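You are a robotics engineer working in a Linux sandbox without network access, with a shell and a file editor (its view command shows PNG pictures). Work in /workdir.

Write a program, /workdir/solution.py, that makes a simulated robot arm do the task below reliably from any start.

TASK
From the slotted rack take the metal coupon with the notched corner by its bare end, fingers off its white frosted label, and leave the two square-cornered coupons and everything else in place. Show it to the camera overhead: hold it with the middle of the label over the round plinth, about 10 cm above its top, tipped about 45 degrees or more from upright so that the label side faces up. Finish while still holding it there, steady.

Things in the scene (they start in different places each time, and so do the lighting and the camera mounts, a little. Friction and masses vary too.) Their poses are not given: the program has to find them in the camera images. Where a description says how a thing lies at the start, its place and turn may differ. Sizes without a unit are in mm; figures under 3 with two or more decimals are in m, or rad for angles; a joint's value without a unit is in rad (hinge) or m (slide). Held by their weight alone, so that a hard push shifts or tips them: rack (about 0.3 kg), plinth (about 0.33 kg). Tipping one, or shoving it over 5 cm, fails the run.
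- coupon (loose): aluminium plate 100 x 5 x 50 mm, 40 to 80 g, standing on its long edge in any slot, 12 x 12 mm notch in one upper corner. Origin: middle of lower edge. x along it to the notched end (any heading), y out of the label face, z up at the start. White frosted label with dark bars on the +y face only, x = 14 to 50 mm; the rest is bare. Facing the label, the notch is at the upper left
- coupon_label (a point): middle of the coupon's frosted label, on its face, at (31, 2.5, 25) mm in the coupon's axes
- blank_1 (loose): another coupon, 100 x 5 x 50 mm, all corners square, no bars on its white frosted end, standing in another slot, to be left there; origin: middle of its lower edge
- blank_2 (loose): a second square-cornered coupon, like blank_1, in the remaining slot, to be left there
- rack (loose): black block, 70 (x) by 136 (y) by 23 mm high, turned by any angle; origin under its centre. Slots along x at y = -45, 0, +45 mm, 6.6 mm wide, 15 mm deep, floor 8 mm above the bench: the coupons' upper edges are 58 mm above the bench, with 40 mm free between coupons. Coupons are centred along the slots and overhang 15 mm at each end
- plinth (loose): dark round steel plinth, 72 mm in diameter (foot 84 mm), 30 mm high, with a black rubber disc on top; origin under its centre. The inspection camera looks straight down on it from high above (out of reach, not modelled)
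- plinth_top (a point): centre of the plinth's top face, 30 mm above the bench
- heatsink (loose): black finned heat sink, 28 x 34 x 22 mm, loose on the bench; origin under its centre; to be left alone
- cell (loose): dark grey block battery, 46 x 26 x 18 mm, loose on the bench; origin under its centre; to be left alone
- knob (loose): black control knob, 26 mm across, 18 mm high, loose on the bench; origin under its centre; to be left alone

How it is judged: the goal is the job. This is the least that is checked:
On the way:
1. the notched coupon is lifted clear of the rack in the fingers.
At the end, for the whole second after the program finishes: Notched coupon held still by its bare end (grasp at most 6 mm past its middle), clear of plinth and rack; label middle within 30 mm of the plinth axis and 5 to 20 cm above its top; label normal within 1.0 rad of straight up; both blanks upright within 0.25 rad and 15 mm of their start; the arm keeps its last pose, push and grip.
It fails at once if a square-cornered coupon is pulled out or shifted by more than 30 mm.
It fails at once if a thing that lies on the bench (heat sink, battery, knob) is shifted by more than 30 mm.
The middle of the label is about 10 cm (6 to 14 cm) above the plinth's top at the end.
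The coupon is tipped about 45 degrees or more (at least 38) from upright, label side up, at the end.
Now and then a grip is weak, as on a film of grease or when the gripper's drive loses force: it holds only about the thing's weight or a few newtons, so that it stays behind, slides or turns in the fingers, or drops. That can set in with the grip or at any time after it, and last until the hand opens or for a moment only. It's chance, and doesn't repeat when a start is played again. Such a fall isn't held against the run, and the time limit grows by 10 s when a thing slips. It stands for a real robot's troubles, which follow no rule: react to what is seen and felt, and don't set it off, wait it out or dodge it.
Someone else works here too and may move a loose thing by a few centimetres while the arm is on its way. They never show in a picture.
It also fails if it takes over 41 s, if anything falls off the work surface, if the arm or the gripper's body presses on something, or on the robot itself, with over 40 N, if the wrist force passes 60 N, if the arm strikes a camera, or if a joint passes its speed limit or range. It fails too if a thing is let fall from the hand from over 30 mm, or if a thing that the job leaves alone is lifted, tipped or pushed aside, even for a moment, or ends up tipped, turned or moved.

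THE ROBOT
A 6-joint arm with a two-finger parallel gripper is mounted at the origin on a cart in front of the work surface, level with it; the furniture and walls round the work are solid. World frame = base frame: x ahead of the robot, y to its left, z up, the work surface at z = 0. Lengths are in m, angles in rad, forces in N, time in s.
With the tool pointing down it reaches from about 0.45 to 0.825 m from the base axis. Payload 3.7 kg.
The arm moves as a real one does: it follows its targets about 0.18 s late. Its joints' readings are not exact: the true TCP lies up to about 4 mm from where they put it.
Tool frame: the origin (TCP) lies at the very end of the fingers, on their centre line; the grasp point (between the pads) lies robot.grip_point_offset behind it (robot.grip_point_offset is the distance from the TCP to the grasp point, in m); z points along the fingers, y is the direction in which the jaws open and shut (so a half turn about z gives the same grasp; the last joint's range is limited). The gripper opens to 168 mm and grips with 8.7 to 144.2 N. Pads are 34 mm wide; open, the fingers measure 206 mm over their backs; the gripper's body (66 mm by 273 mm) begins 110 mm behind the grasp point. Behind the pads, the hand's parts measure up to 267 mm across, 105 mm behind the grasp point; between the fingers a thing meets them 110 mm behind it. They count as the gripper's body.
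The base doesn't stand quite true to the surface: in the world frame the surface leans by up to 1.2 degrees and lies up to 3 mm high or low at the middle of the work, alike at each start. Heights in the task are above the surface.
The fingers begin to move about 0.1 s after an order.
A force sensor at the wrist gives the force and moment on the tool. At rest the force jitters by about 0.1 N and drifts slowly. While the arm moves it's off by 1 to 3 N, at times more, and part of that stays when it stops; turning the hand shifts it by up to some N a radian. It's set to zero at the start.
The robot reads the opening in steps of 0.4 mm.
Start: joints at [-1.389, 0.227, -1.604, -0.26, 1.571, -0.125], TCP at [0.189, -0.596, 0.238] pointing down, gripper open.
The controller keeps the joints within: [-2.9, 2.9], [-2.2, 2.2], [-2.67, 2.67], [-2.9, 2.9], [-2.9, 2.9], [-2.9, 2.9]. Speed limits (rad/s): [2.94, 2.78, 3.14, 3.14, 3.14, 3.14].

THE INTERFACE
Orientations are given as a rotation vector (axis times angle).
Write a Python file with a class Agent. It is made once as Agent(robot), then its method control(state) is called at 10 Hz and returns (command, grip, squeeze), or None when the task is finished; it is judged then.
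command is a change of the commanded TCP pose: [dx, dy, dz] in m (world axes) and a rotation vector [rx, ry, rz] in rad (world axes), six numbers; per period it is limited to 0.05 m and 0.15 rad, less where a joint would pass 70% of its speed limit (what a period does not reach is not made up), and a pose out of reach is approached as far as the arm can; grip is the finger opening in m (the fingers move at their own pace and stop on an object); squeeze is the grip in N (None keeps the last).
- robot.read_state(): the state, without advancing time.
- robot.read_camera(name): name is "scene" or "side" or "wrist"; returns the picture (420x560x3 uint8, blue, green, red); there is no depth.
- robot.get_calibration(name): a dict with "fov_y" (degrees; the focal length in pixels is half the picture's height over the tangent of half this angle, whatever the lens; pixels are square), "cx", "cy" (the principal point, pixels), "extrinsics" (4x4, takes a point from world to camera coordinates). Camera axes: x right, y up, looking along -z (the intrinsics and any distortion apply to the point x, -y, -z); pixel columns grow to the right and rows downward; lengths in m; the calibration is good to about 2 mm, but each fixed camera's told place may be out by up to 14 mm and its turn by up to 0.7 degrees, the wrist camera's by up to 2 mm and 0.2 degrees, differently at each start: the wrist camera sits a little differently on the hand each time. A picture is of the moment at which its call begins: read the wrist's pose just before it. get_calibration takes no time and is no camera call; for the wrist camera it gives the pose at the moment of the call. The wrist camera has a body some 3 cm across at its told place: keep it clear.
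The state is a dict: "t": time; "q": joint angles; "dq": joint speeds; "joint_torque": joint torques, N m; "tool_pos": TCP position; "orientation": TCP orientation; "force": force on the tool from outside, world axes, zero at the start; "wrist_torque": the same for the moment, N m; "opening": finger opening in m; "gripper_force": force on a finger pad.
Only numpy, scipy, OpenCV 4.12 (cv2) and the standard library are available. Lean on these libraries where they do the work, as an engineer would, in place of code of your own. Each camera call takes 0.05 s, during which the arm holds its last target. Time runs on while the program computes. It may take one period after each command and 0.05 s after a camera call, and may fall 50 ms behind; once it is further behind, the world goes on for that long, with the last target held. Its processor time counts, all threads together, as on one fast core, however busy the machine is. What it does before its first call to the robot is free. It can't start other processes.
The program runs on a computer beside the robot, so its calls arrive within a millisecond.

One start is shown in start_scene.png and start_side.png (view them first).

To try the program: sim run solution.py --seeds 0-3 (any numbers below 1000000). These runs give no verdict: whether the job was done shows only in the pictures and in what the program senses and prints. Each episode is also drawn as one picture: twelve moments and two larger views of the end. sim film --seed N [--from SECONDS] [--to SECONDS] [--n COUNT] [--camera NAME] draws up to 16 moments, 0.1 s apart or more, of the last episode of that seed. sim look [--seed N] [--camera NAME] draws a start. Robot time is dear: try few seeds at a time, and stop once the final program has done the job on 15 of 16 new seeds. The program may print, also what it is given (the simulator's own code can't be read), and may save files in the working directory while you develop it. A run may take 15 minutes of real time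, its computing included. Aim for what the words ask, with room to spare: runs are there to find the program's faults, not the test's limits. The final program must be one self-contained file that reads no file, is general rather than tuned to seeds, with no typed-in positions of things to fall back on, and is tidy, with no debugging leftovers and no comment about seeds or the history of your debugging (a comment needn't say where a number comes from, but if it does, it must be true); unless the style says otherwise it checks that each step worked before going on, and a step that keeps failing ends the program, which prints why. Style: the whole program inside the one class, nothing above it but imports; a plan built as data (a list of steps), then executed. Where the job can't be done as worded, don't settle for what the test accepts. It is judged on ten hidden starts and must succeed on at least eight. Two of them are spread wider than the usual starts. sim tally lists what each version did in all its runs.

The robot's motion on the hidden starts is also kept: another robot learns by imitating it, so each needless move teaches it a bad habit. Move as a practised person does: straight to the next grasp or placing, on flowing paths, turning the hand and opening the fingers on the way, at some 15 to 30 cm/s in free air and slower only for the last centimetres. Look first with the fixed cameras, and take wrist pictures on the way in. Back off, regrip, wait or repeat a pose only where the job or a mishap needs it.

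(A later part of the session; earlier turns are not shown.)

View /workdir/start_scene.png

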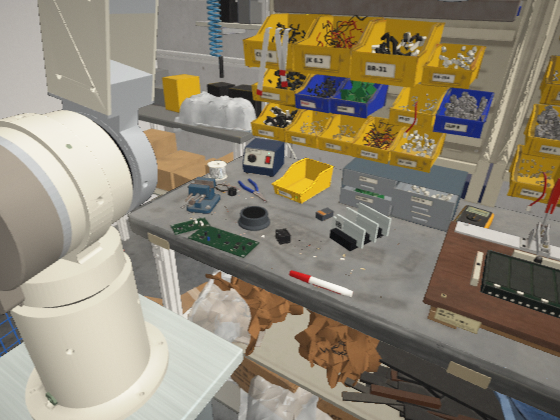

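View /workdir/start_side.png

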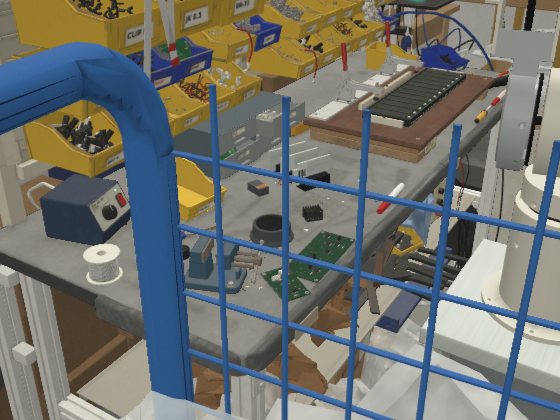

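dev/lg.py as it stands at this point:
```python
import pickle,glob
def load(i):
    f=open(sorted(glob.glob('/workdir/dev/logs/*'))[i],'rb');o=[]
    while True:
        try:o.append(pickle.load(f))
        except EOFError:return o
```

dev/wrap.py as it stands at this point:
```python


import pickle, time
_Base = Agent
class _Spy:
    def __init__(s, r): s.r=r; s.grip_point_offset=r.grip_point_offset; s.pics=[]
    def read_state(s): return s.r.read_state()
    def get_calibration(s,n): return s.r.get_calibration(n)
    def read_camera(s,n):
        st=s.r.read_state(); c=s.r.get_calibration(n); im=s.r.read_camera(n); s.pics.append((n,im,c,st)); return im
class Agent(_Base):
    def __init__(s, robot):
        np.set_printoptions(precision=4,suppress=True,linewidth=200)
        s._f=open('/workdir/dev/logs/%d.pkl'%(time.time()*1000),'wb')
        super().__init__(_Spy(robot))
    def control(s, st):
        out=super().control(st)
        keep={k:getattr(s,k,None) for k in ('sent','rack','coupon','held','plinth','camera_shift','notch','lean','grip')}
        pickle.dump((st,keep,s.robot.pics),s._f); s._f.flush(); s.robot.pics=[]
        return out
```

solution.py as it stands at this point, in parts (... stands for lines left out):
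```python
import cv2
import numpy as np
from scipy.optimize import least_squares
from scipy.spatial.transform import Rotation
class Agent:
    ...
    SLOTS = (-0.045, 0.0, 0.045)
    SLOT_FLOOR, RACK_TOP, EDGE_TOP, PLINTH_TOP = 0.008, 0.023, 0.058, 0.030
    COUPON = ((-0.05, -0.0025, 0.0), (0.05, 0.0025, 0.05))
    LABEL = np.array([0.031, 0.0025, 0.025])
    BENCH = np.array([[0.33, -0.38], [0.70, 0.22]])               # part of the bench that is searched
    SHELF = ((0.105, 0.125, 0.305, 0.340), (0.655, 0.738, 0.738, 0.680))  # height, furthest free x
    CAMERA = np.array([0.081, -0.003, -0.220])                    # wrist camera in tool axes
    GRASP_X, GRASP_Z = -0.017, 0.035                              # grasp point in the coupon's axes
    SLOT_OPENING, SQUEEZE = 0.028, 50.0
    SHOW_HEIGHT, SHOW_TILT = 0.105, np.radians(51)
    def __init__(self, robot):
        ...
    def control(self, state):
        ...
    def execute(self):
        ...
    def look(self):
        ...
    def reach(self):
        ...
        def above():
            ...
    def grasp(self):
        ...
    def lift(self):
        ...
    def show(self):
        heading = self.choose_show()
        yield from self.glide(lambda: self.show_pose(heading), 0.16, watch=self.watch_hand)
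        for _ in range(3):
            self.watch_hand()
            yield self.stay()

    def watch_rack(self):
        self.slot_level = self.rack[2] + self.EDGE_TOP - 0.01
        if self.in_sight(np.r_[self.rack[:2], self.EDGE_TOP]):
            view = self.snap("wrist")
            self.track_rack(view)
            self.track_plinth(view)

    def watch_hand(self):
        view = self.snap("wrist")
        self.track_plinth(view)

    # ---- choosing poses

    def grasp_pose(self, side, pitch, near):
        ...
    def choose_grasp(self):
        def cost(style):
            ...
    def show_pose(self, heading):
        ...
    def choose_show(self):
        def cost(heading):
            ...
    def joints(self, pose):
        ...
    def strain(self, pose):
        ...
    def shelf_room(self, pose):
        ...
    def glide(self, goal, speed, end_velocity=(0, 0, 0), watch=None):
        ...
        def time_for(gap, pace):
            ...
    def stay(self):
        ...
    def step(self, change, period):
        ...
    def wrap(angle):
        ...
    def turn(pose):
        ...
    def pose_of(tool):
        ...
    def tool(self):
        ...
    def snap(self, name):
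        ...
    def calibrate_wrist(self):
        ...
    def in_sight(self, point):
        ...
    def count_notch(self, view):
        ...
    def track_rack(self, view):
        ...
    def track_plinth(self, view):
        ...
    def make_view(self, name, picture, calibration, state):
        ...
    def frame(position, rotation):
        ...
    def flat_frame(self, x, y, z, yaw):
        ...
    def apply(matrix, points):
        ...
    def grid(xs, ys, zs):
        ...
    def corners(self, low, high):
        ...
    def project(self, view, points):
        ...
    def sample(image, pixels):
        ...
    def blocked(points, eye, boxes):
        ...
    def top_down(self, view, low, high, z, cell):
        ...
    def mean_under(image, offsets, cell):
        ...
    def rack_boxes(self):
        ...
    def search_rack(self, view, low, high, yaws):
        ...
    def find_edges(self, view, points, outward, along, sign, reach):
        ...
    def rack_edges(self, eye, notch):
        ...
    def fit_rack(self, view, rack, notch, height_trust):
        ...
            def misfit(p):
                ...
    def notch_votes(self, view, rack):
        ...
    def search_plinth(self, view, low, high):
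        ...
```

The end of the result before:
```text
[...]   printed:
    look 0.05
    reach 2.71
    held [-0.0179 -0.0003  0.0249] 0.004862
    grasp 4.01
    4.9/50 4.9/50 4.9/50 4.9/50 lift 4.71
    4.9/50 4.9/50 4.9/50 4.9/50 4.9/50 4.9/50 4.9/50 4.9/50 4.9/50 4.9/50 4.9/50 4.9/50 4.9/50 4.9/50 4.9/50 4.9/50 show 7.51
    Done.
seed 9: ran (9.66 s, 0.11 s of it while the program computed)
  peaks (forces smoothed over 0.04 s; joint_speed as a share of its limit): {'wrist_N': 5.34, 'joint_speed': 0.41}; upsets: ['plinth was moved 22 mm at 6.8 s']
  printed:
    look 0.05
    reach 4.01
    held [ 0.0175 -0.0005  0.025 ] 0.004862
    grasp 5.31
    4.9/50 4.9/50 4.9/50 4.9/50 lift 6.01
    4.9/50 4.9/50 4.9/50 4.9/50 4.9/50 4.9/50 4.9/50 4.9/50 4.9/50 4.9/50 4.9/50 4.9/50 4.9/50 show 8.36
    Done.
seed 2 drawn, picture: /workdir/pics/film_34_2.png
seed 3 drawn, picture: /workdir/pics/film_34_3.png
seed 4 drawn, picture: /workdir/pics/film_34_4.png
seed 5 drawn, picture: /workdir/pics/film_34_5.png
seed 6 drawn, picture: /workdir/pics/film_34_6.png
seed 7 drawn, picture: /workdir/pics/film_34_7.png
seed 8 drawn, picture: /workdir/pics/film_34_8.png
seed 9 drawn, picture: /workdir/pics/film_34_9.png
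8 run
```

```bash
cd /workdir; cat > dev/t5.py <<'E'
import sys;sys.path[:0]=['dev','.']
from lg import *;import numpy as np,cv2
from solution import Agent
A=Agent.__new__(Agent)
rows=[]
for i in range(3,11):
    L=load(i);row=[]
    for n in('scene','side'):
        P=[(p,k) for st,k,ps in L for p in ps if p[0]==n and p[3]['opening']<.008]
        for j in (1,2,-2,-1):
            p,k=P[j];v=A.make_view(*p);c=A.project(v,p[3]['tool_pos']-[0,0,.02])
            row.append(cv2.resize(cv2.getRectSubPix(p[1],(120,120),tuple(c)),None,fx=2,fy=2,interpolation=cv2.INTER_CUBIC))
    rows.append(np.hstack(row))
cv2.imwrite('dev/a.png',np.vstack(rows))
ims=[[p for st,k,ps in load(i) for p in ps if p[0]=='wrist'][-1][1][:310] for i in range(2,11)]
cv2.imwrite('dev/b.png',np.vstack([np.hstack(ims[i:i+3]) for i in (0,3,6)]))
E
python3 dev/t5.py
```

View /workdir/dev/a.png

View /workdir/dev/b.png

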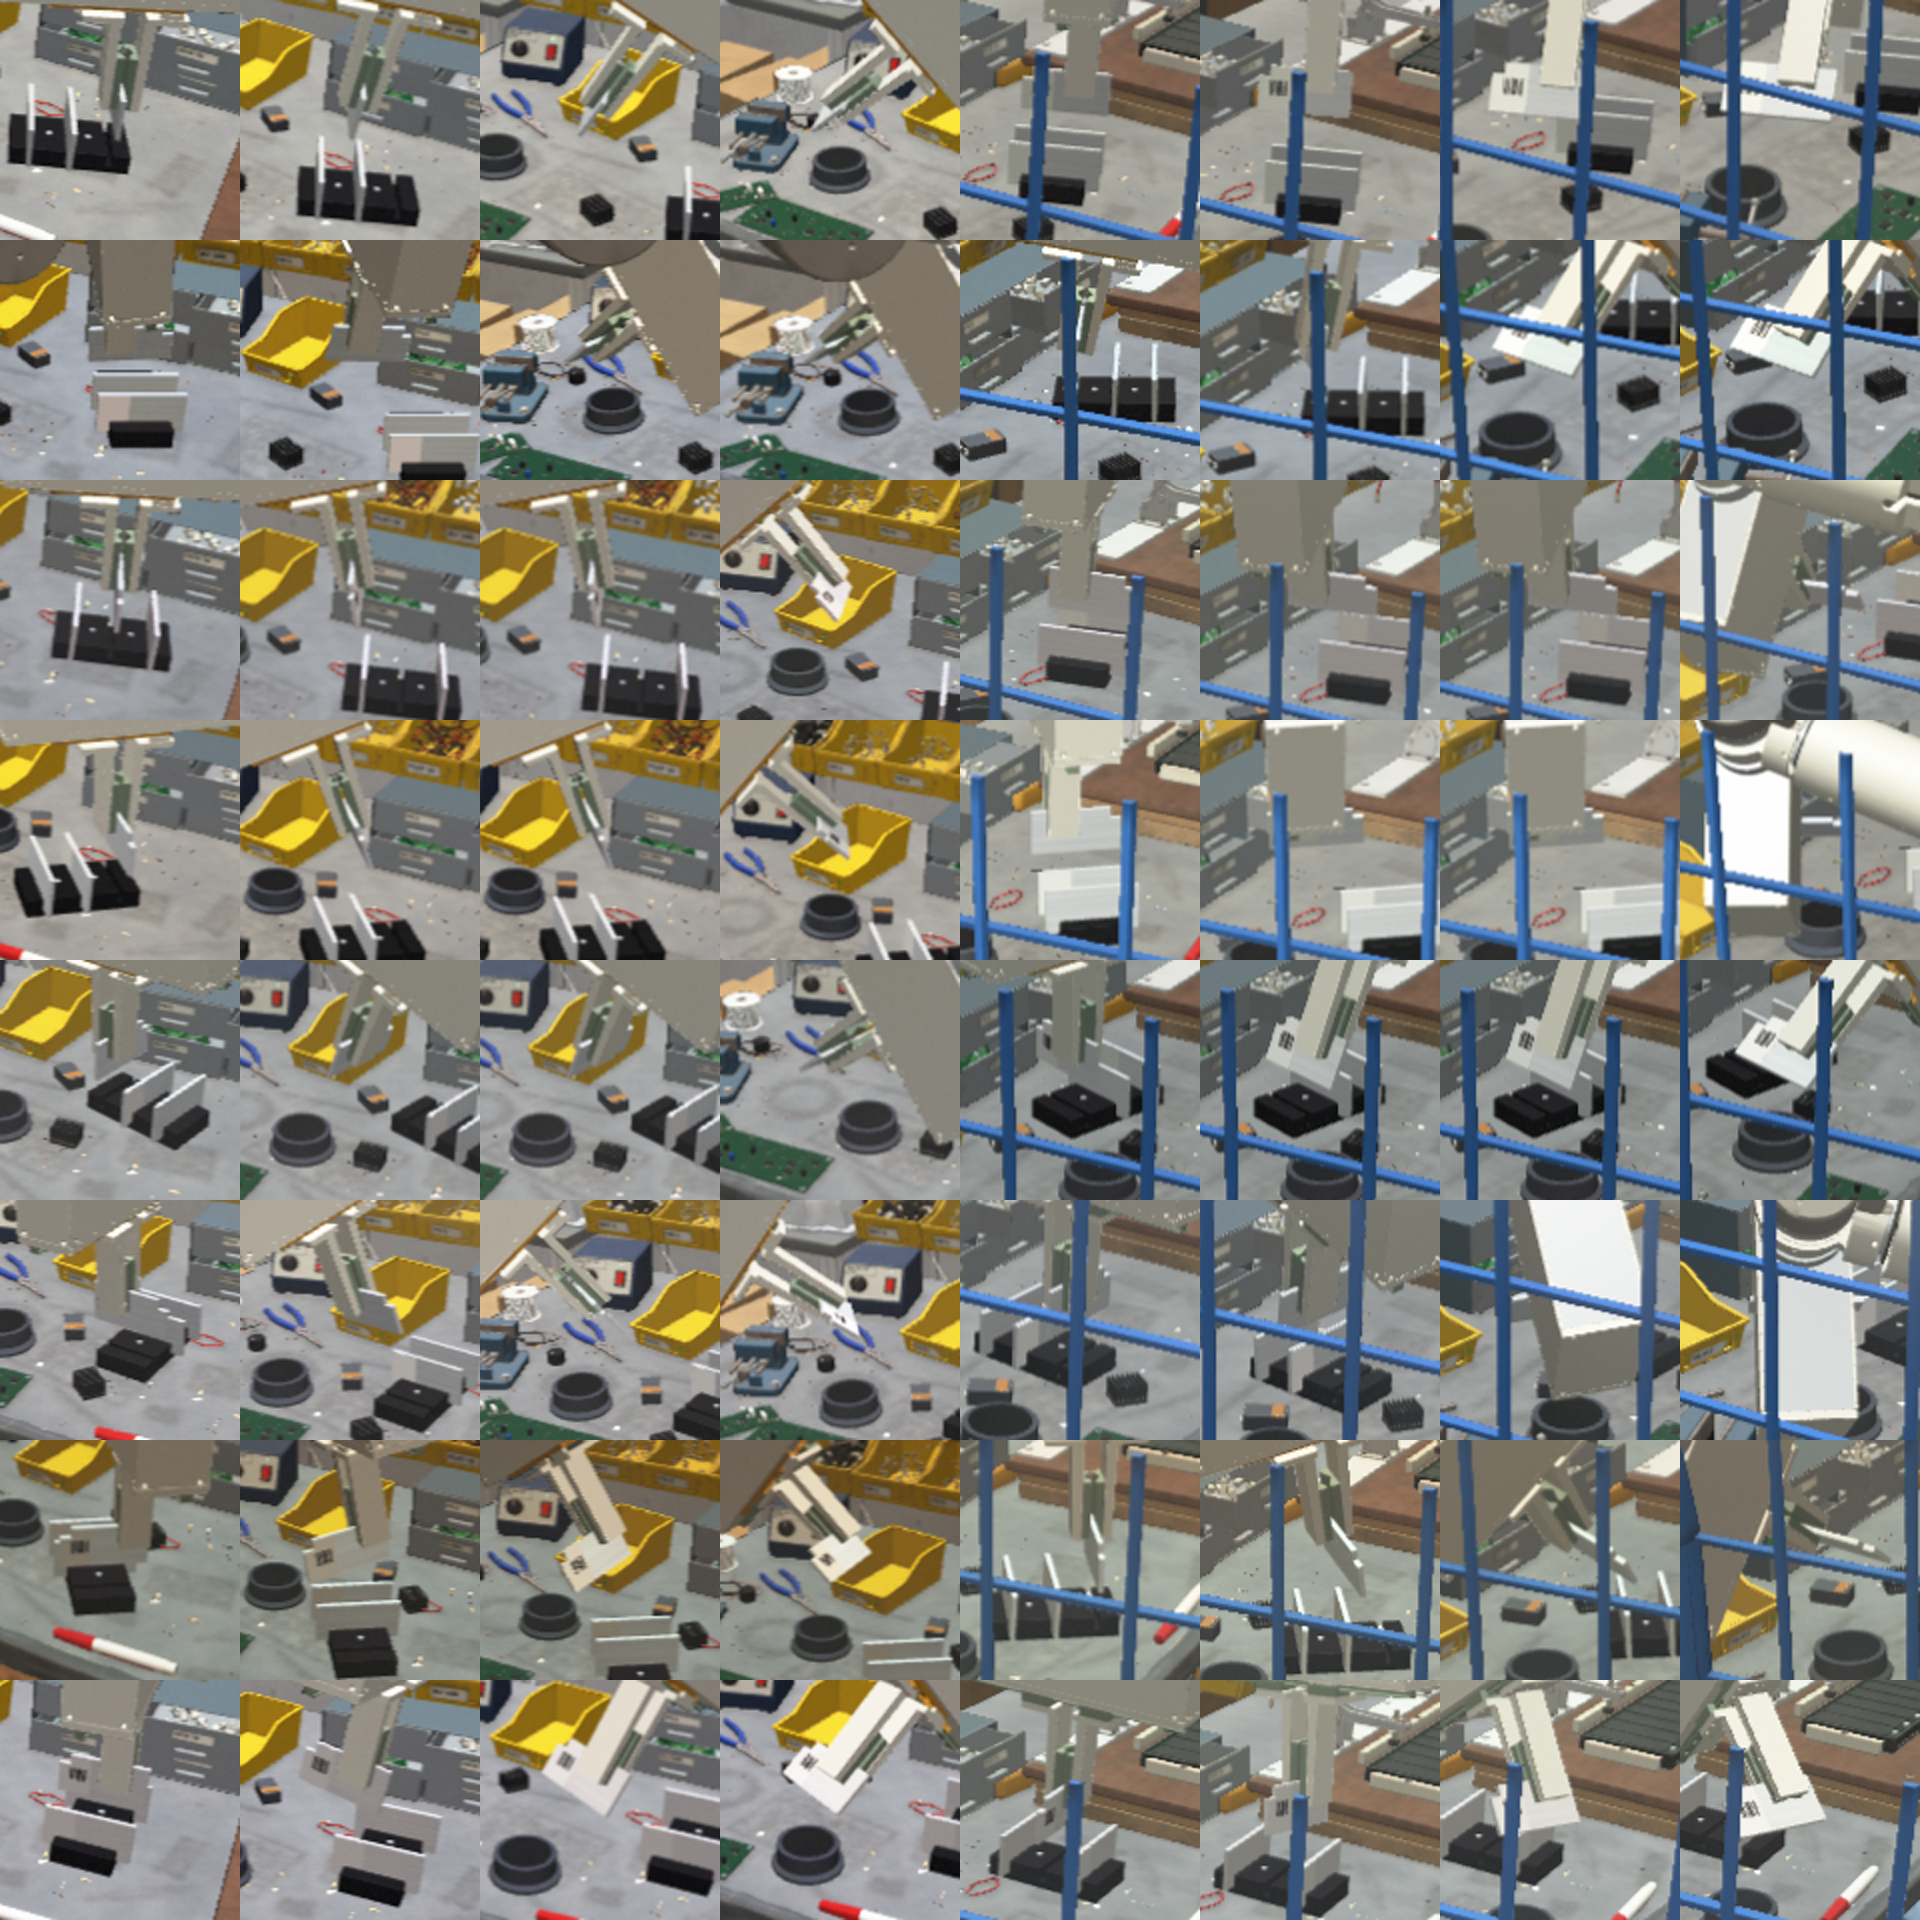

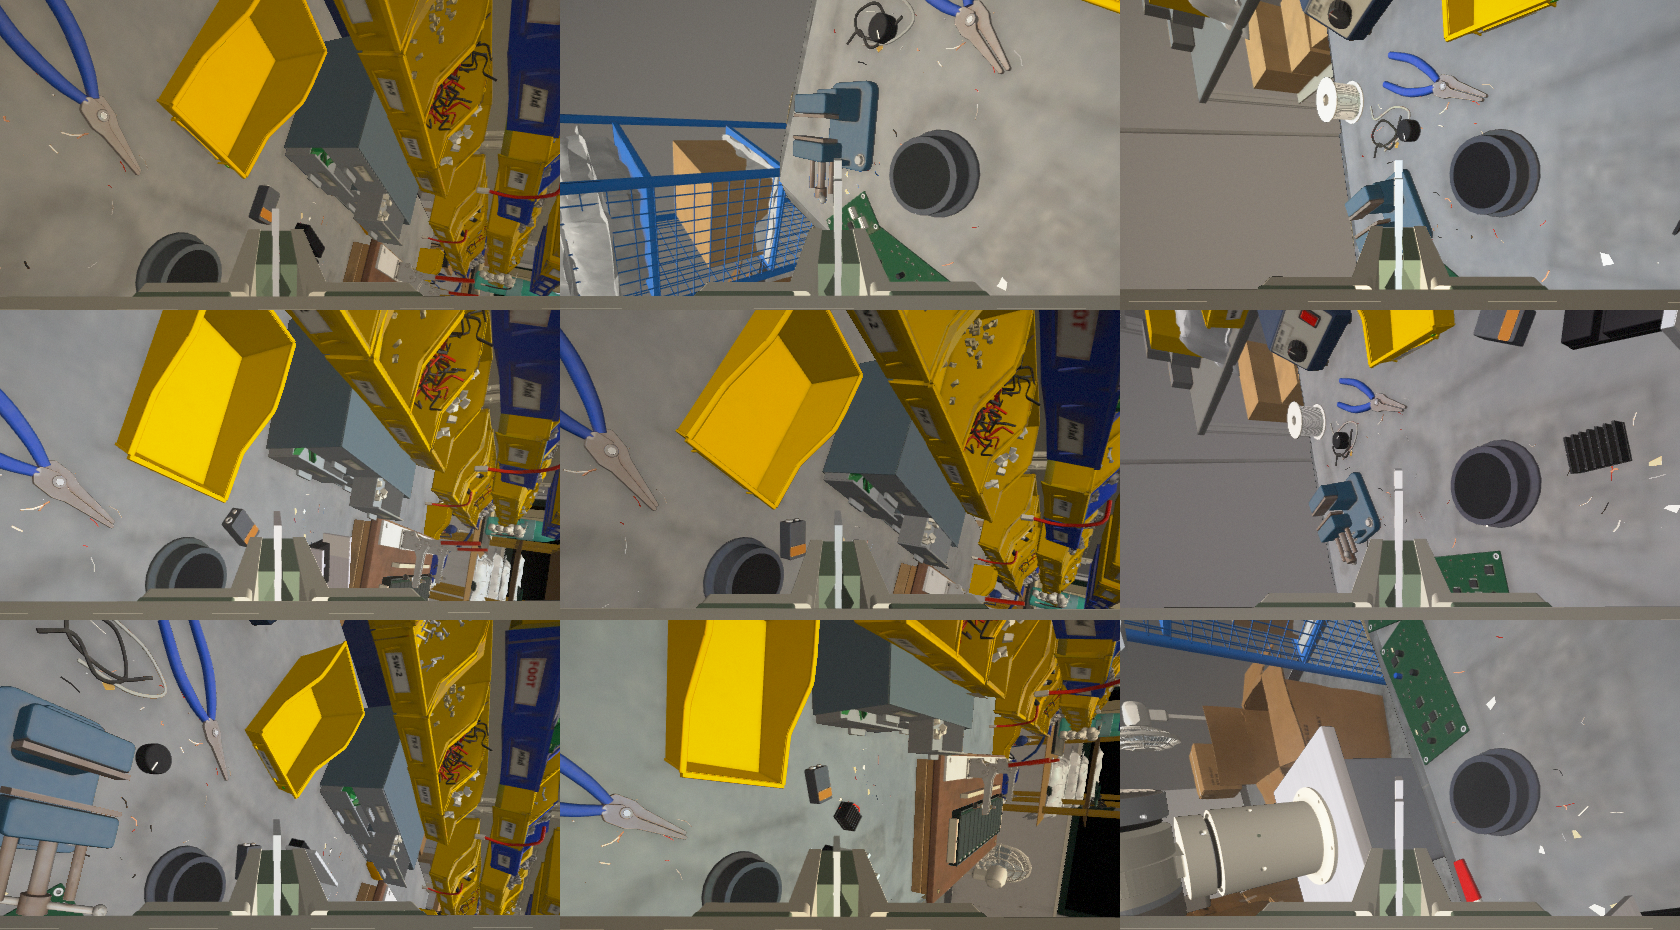

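```bash
cd /workdir; python3 - <<'E'
s=open('solution.py').read()
import re
s=re.sub(r'\n +print\("  (rack|plinth).*','',s)
s=s.replace('''        view = self.snap("wrist")
        self.track_plinth(view)
''','''        view = self.snap("wrist")
        self.track_plinth(view)
        self.nn=getattr(self,'nn',0)+1
        if not hasattr(self,'when'): self.when=np.random.default_rng().integers(4,17); print('when',self.when)
        if self.nn>=self.when: self.grip=0.007
        if self.nn>=self.when+2: return "drop"
''')
s=s.replace('''        for _ in range(3):
            self.watch_hand()
            yield self.stay()
''','''        self.grip=.007
        for _ in range(4): yield self.stay()
        self.grip=.07
        g=np.r_[self.pose[0]*.5+.22,self.pose[1],.17,0,0,0]
        yield from self.glide(lambda: g, 0.16, watch=lambda: self.snap('wrist') and None)
        for n in ('scene','side','wrist'): self.snap(n)
        yield self.stay()
''')
open('dev/try.py','w').write(s+open('dev/wrap.py').read())
E
sim run dev/try.py --seeds 20-27 | grep -v -e look -e held -e drawn -e grasp -e reach
cat > dev/t6.py <<'E'
import sys;sys.path[:0]=['dev','.']
from lg import *;import numpy as np,cv2
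ims=[]
for i in range(-8,0):
    P=[p for st,k,ps in load(i) for p in ps]
    ims.append(np.hstack([[p for p in P if p[0]=='wrist'][-1][1][:300],cv2.resize([p for p in P if p[0]=='scene'][-1][1][160:310,210:410],None,fx=2,fy=2,interpolation=cv2.INTER_CUBIC)]))
cv2.imwrite('dev/a.png',np.vstack([np.hstack(ims[i:i+2]) for i in range(0,8,2)]))
E
python3 dev/t6.py
```

View /workdir/dev/a.png

```text
seed 20: ran (2.13 s, 0.23 s of it while the program computed)
  peaks (forces smoothed over 0.04 s; joint_speed as a share of its limit): {'wrist_N': 0.02, 'joint_speed': 0.0}
  printed:
seed 21: ran (9.67 s, 0.12 s of it while the program computed)
  peaks (forces smoothed over 0.04 s; joint_speed as a share of its limit): {'wrist_N': 4.8, 'joint_speed': 0.37}
  printed:
    when 12
    lift 5.17
    show 8.37
    Done.
seed 22: ran (10.17 s, 0.12 s of it while the program computed)
  peaks (forces smoothed over 0.04 s; joint_speed as a share of its limit): {'wrist_N': 5.45, 'joint_speed': 0.41}
  printed:
    when 7
    lift 5.77
    show 8.87
    Done.
seed 23: ran (8.92 s, 0.12 s of it while the program computed)
  peaks (forces smoothed over 0.04 s; joint_speed as a share of its limit): {'wrist_N': 5.01, 'joint_speed': 0.42}; upsets: ['plinth was moved 27 mm at 2.5 s']
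  printed:
    when 9
    lift 4.97
    show 7.62
    Done.
seed 24: ran (8.97 s, 0.12 s of it while the program computed)
  peaks (forces smoothed over 0.04 s; joint_speed as a share of its limit): {'wrist_N': 4.53, 'joint_speed': 0.35}; upsets: ['plinth was moved 35 mm at 3.1 s']
  printed:
    when 11
    lift 5.03
    show 7.67
    Done.
seed 25: ran (9.46 s, 0.11 s of it while the program computed)
  peaks (forces smoothed over 0.04 s; joint_speed as a share of its limit): {'wrist_N': 3.96, 'joint_speed': 0.32}
  printed:
    when 15
    lift 4.66
    show 8.16
    Done.
seed 26: ran (9.11 s, 0.11 s of it while the program computed)
  peaks (forces smoothed over 0.04 s; joint_speed as a share of its limit): {'wrist_N': 2.83, 'joint_speed': 0.38}
  printed:
    when 4
    lift 5.46
    show 7.81
    Done.
seed 27: ran (9.22 s, 0.12 s of it while the program computed)
  peaks (forces smoothed over 0.04 s; joint_speed as a share of its limit): {'wrist_N': 3.82, 'joint_speed': 0.31}; upsets: ['plinth was moved 32 mm at 2.3 s']
  printed:
    when 8
    lift 5.12
    show 7.92
    Done.
8 run
Traceback (most recent call last):
  File "/workdir/dev/t6.py", line 5, in <module>
    P=[p for st,k,ps in load(i) for p in ps]
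                        ~~~~^^^
  File "/workdir/dev/lg.py", line 5, in load
    try:o.append(pickle.load(f))
                 ~~~~~~~~~~~^^^
_pickle.UnpicklingError: invalid load key, '\xa3'.
```

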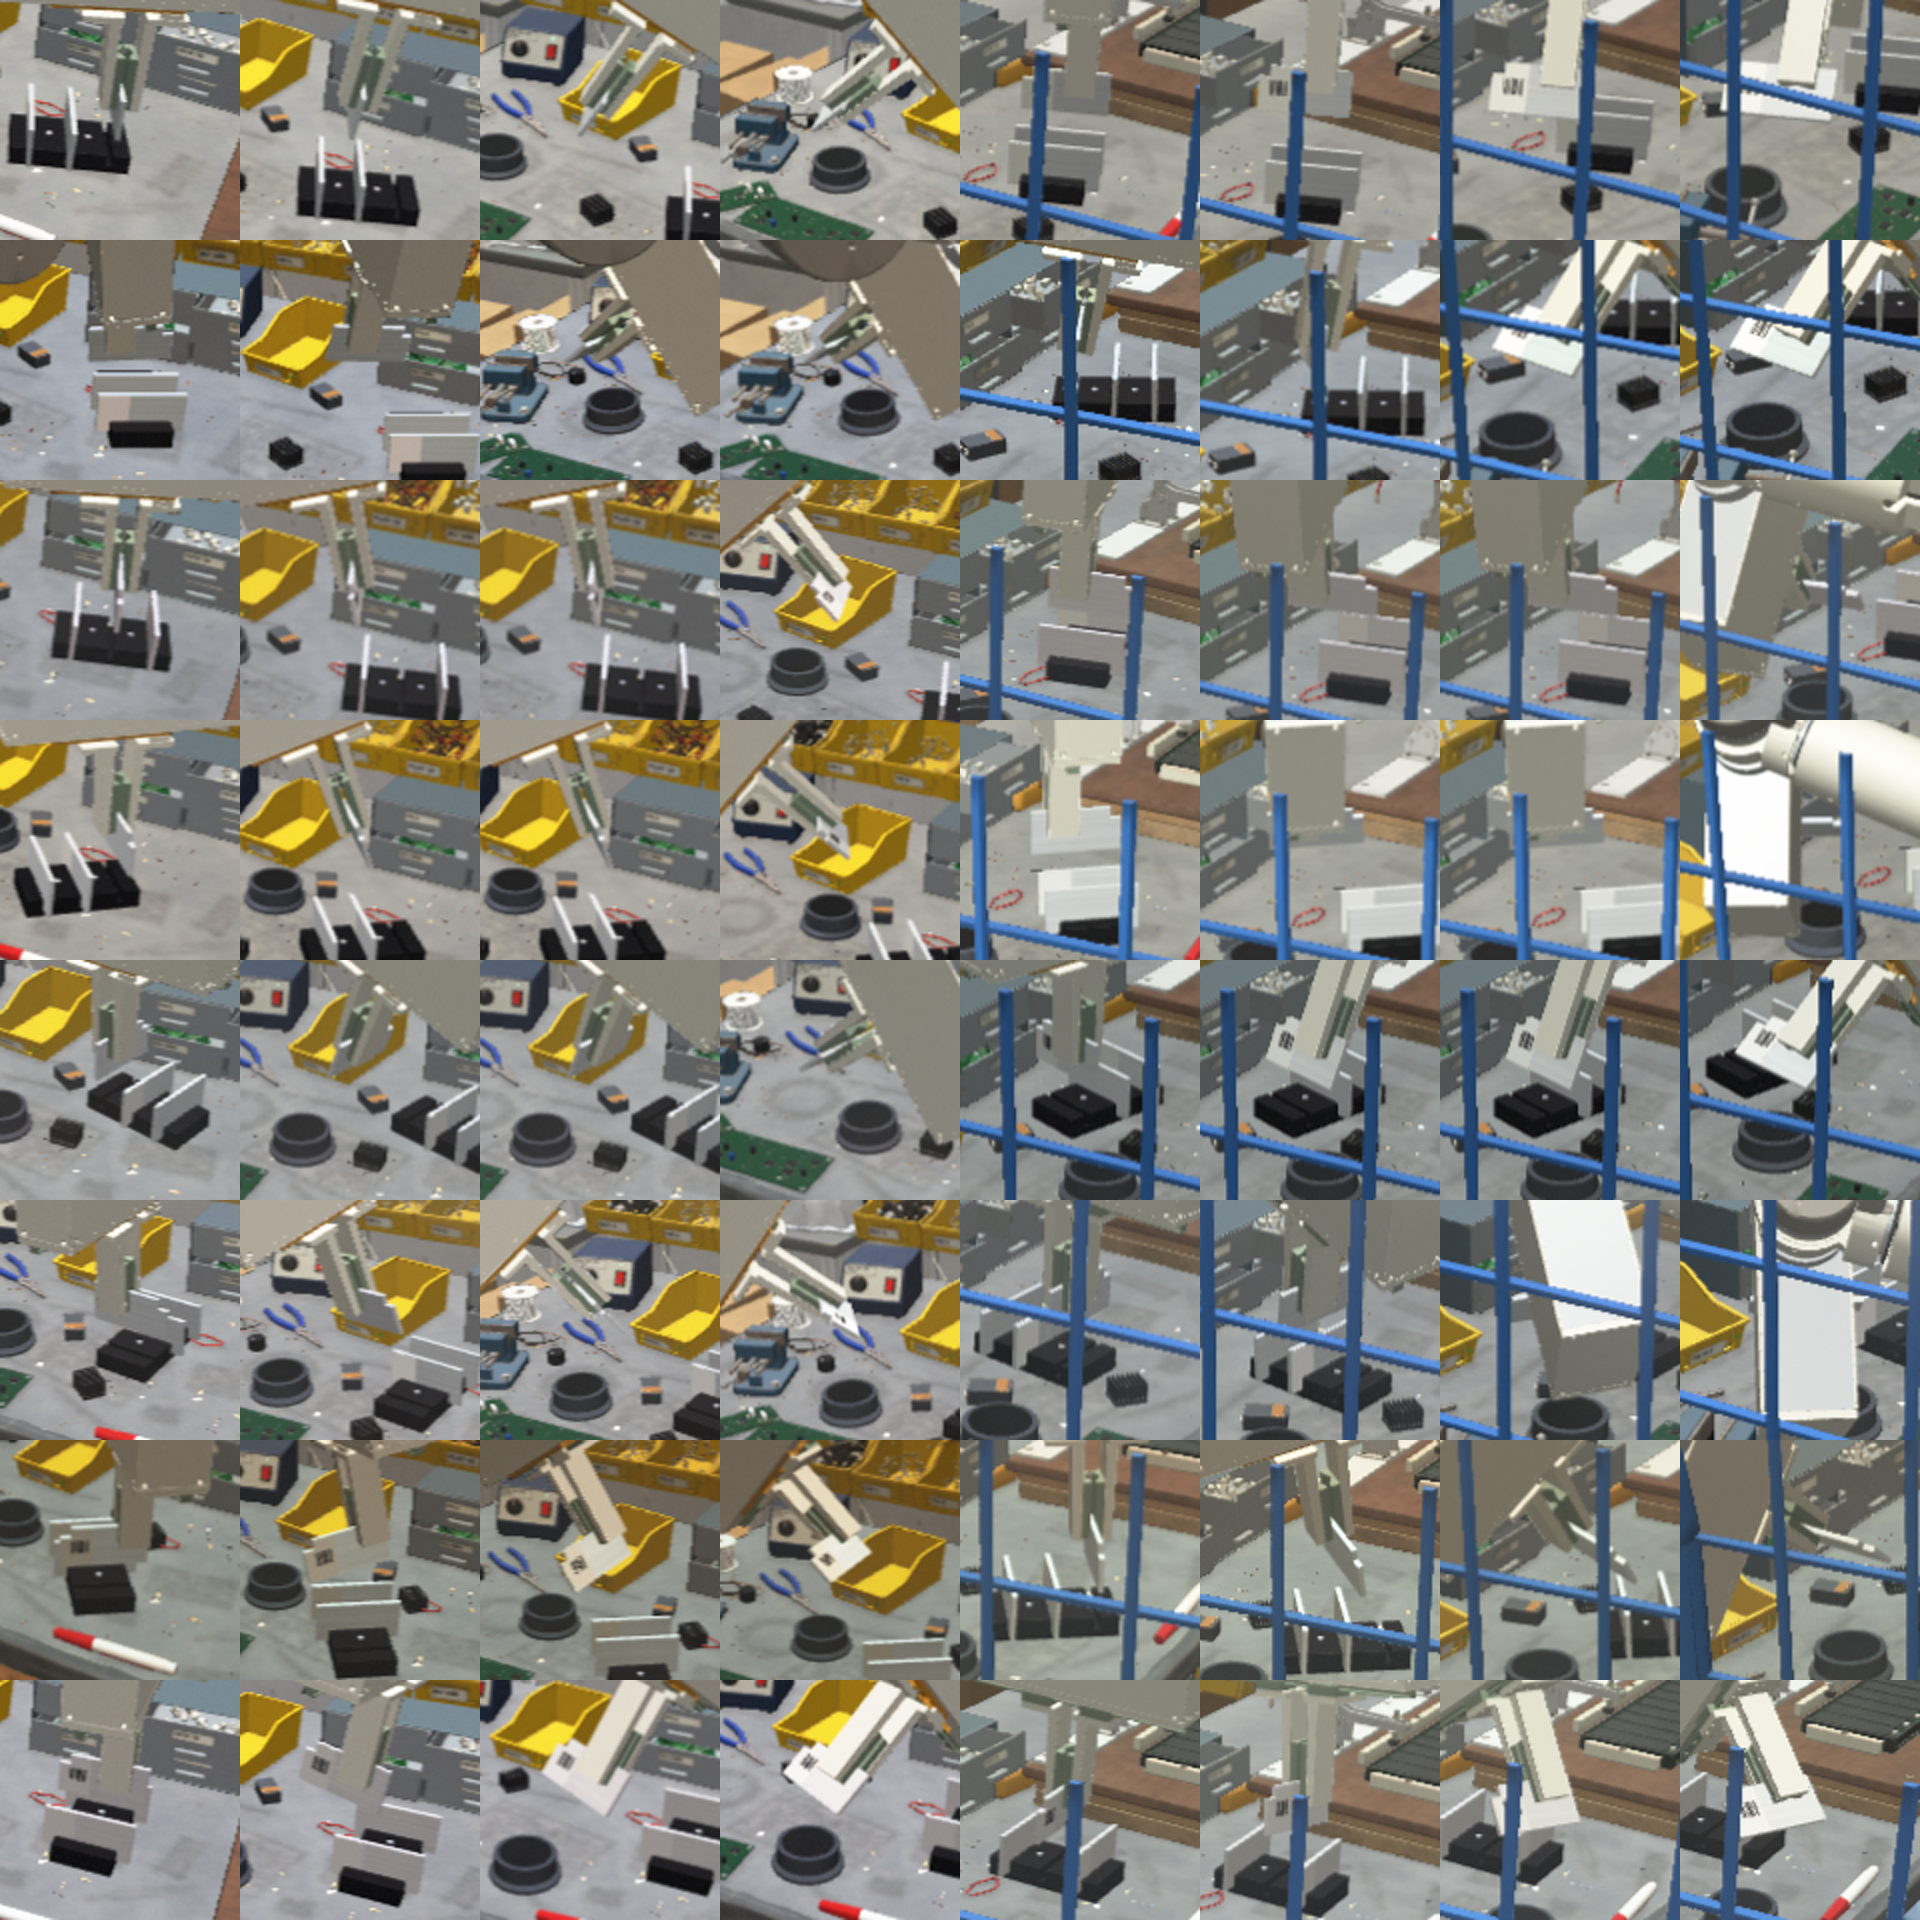

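```bash
cd /workdir; sed -i "s#'/workdir/dev/logs/%d.pkl'%(time.time()\*1000)#'/workdir/dev/logs/%d_%d.pkl'%(time.time()*1000,np.random.default_rng().integers(1e6))#" dev/wrap.py; sed -i 's/except EOFError/except Exception/' dev/lg.py; ls -la dev/logs | tail -9
cat > dev/t6.py <<'E'
import sys;sys.path[:0]=['dev','.']
from lg import *;import numpy as np,cv2
ims=[]
for i in range(11,len(glob.glob('dev/logs/*'))):
    P=[p for st,k,ps in load(i) for p in ps];print(i,len(P))
    if P: ims.append(np.hstack([[p for p in P if p[0]=='wrist'][-1][1][:300],cv2.resize([p for p in P if p[0]=='scene'][-1][1][160:310,210:410],None,fx=2,fy=2,interpolation=cv2.INTER_CUBIC)]))
while len(ims)<8: ims.append(ims[0]*0)
cv2.imwrite('dev/a.png',np.vstack([np.hstack(ims[i:i+2]) for i in range(0,8,2)]))
E
python3 dev/t6.py; sim look --seed 20
```

View /workdir/dev/a.png

View /workdir/pics/look_20.png

```text
-rw-r--r-- 1 agent agent 31152108 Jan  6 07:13 1799219573968.pkl
-rw-r--r-- 1 agent agent 36102884 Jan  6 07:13 1799219578011.pkl
-rw-r--r-- 1 agent agent  4242285 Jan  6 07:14 1799219673838.pkl
-rw-r--r-- 1 agent agent 33287967 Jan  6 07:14 1799219673839.pkl
-rw-r--r-- 1 agent agent 30458658 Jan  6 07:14 1799219673848.pkl
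-rw-r--r-- 1 agent agent 27626026 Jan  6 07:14 1799219679474.pkl
-rw-r--r-- 1 agent agent 33279596 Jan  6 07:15 1799219695026.pkl
-rw-r--r-- 1 agent agent 28333391 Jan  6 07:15 1799219696401.pkl
-rw-r--r-- 1 agent agent 26923558 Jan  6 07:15 1799219699155.pkl
11 6
12 18
13 43
14 39
15 47
16 40
17 38
picture: /workdir/pics/look_4.png
```

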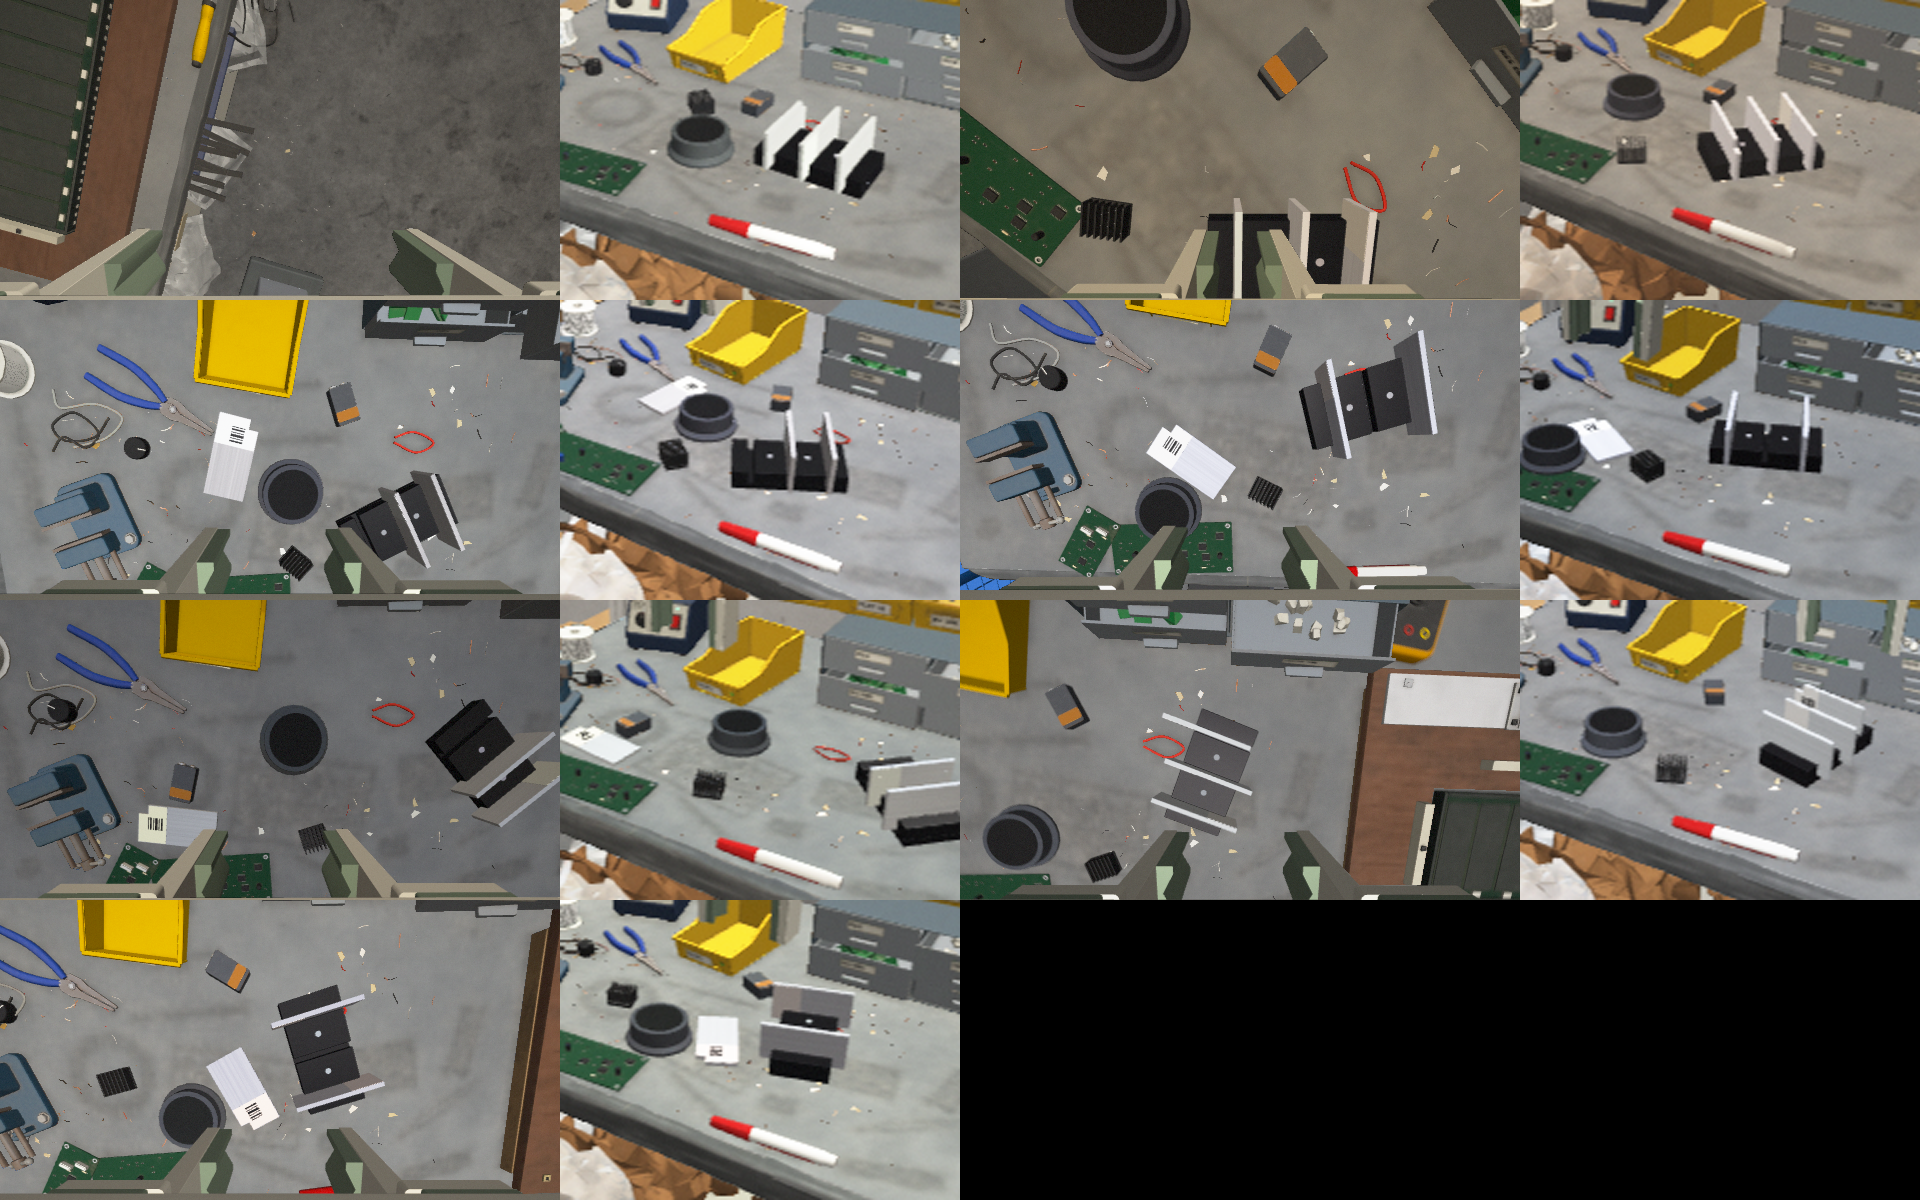

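```text
The path /workdir/pics/look_20.png does not exist. Please provide a valid path.
```

```bash
cd /workdir; mkdir -p dev/looks; for i in $(seq 100 189); do f=$(sim look --seed $i | awk '{print $2}'); mv $f dev/looks/$i.png; done; ls dev/looks | wc -l; python3 -c "
import cv2,glob,numpy as np
I=[cv2.imread(f)[165:305,215:435] for f in sorted(glob.glob('dev/looks/*'))]
cv2.imwrite('dev/a.png',np.vstack([np.hstack(I[i:i+9]) for i in range(0,90,9)]))"
```

View /workdir/dev/a.png

```text
90
```

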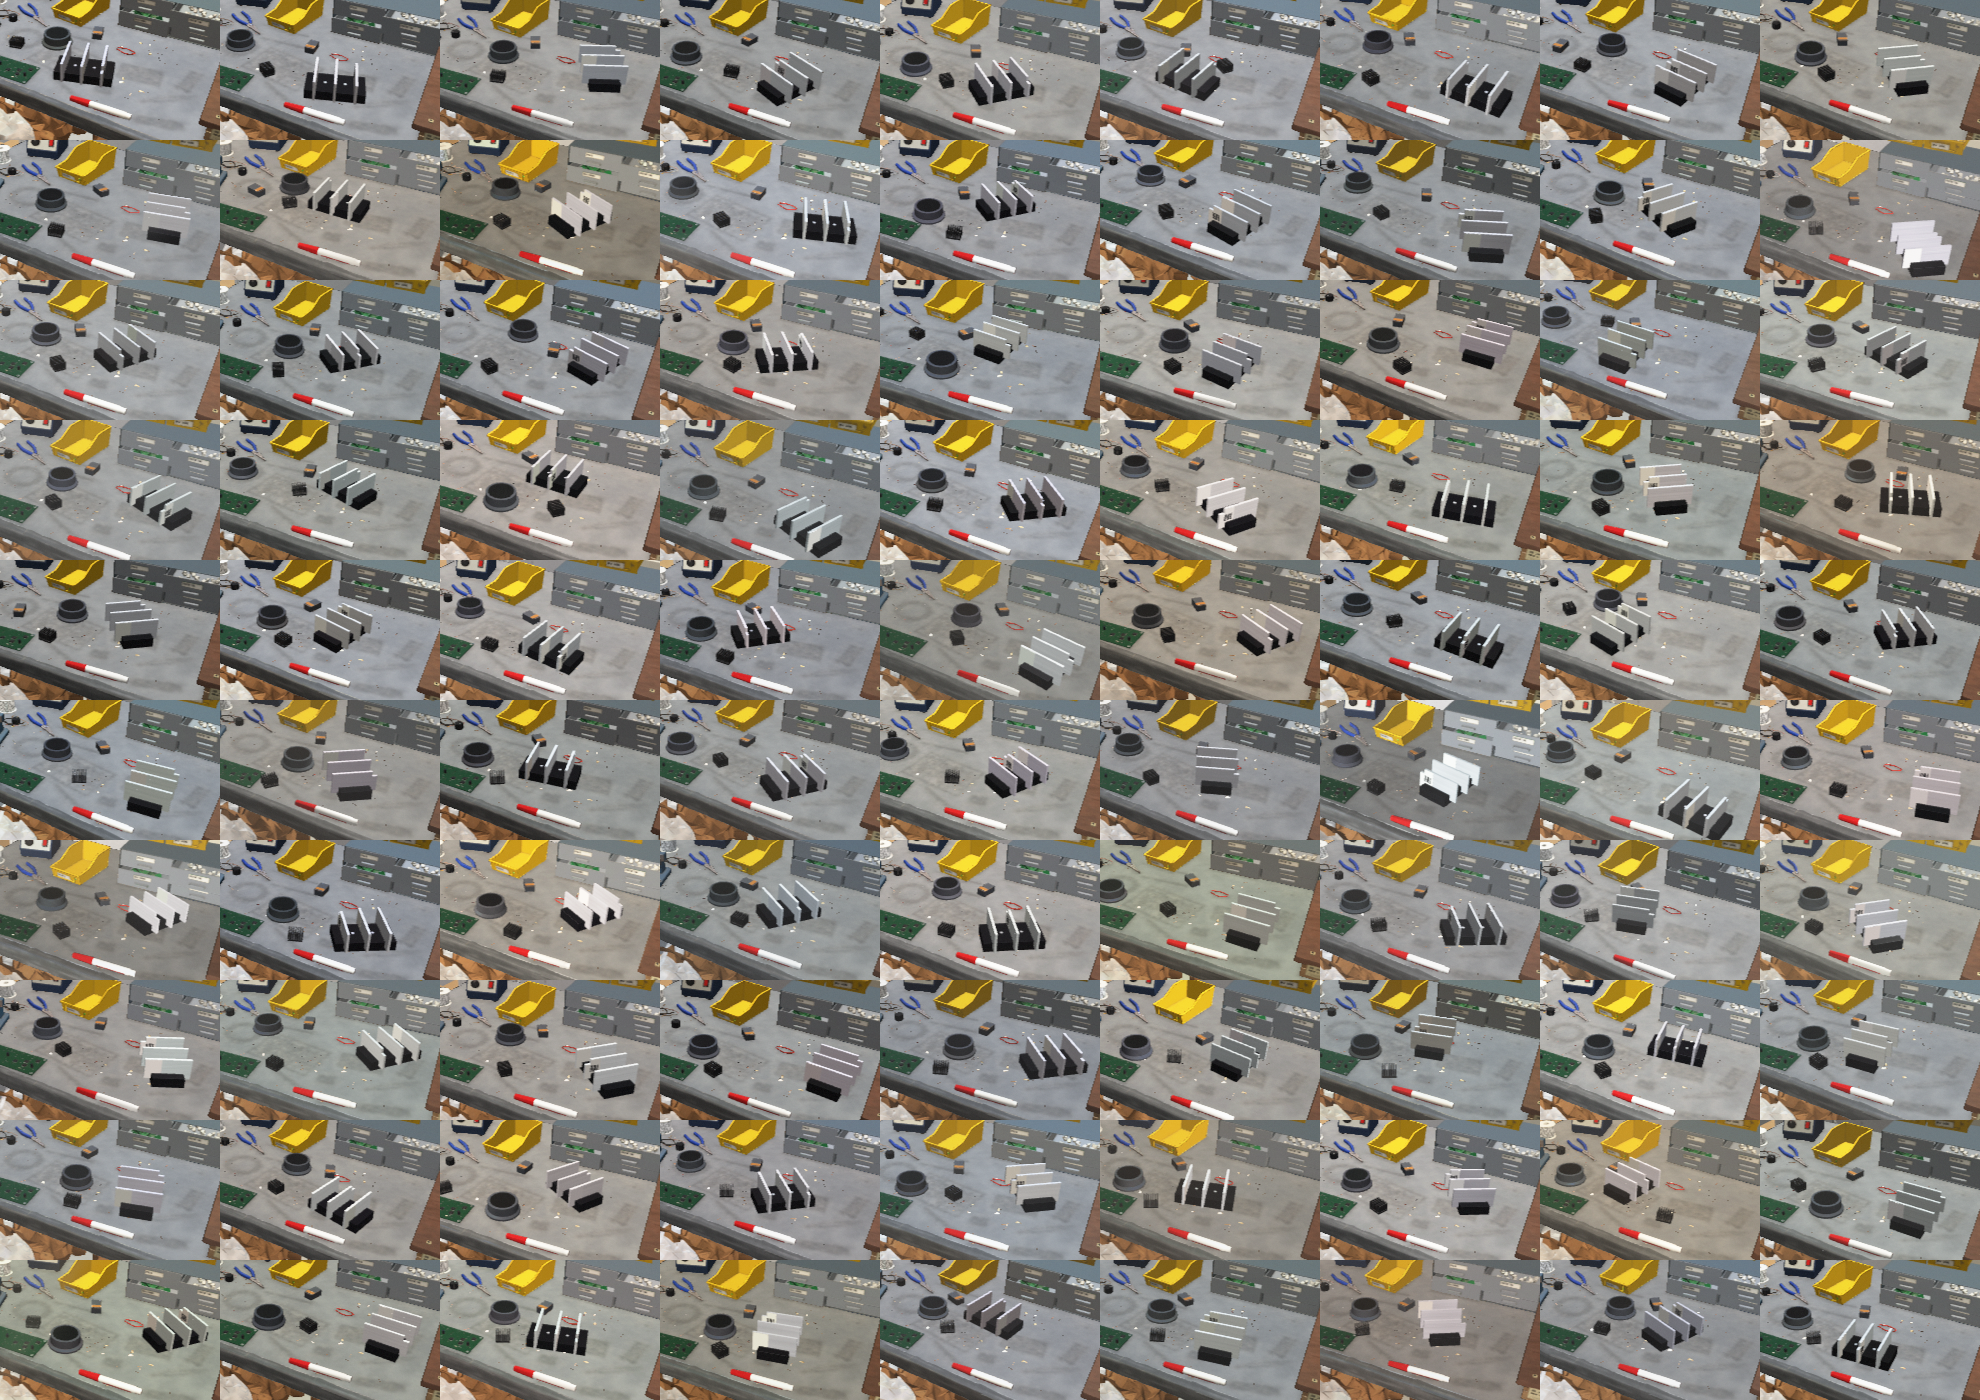

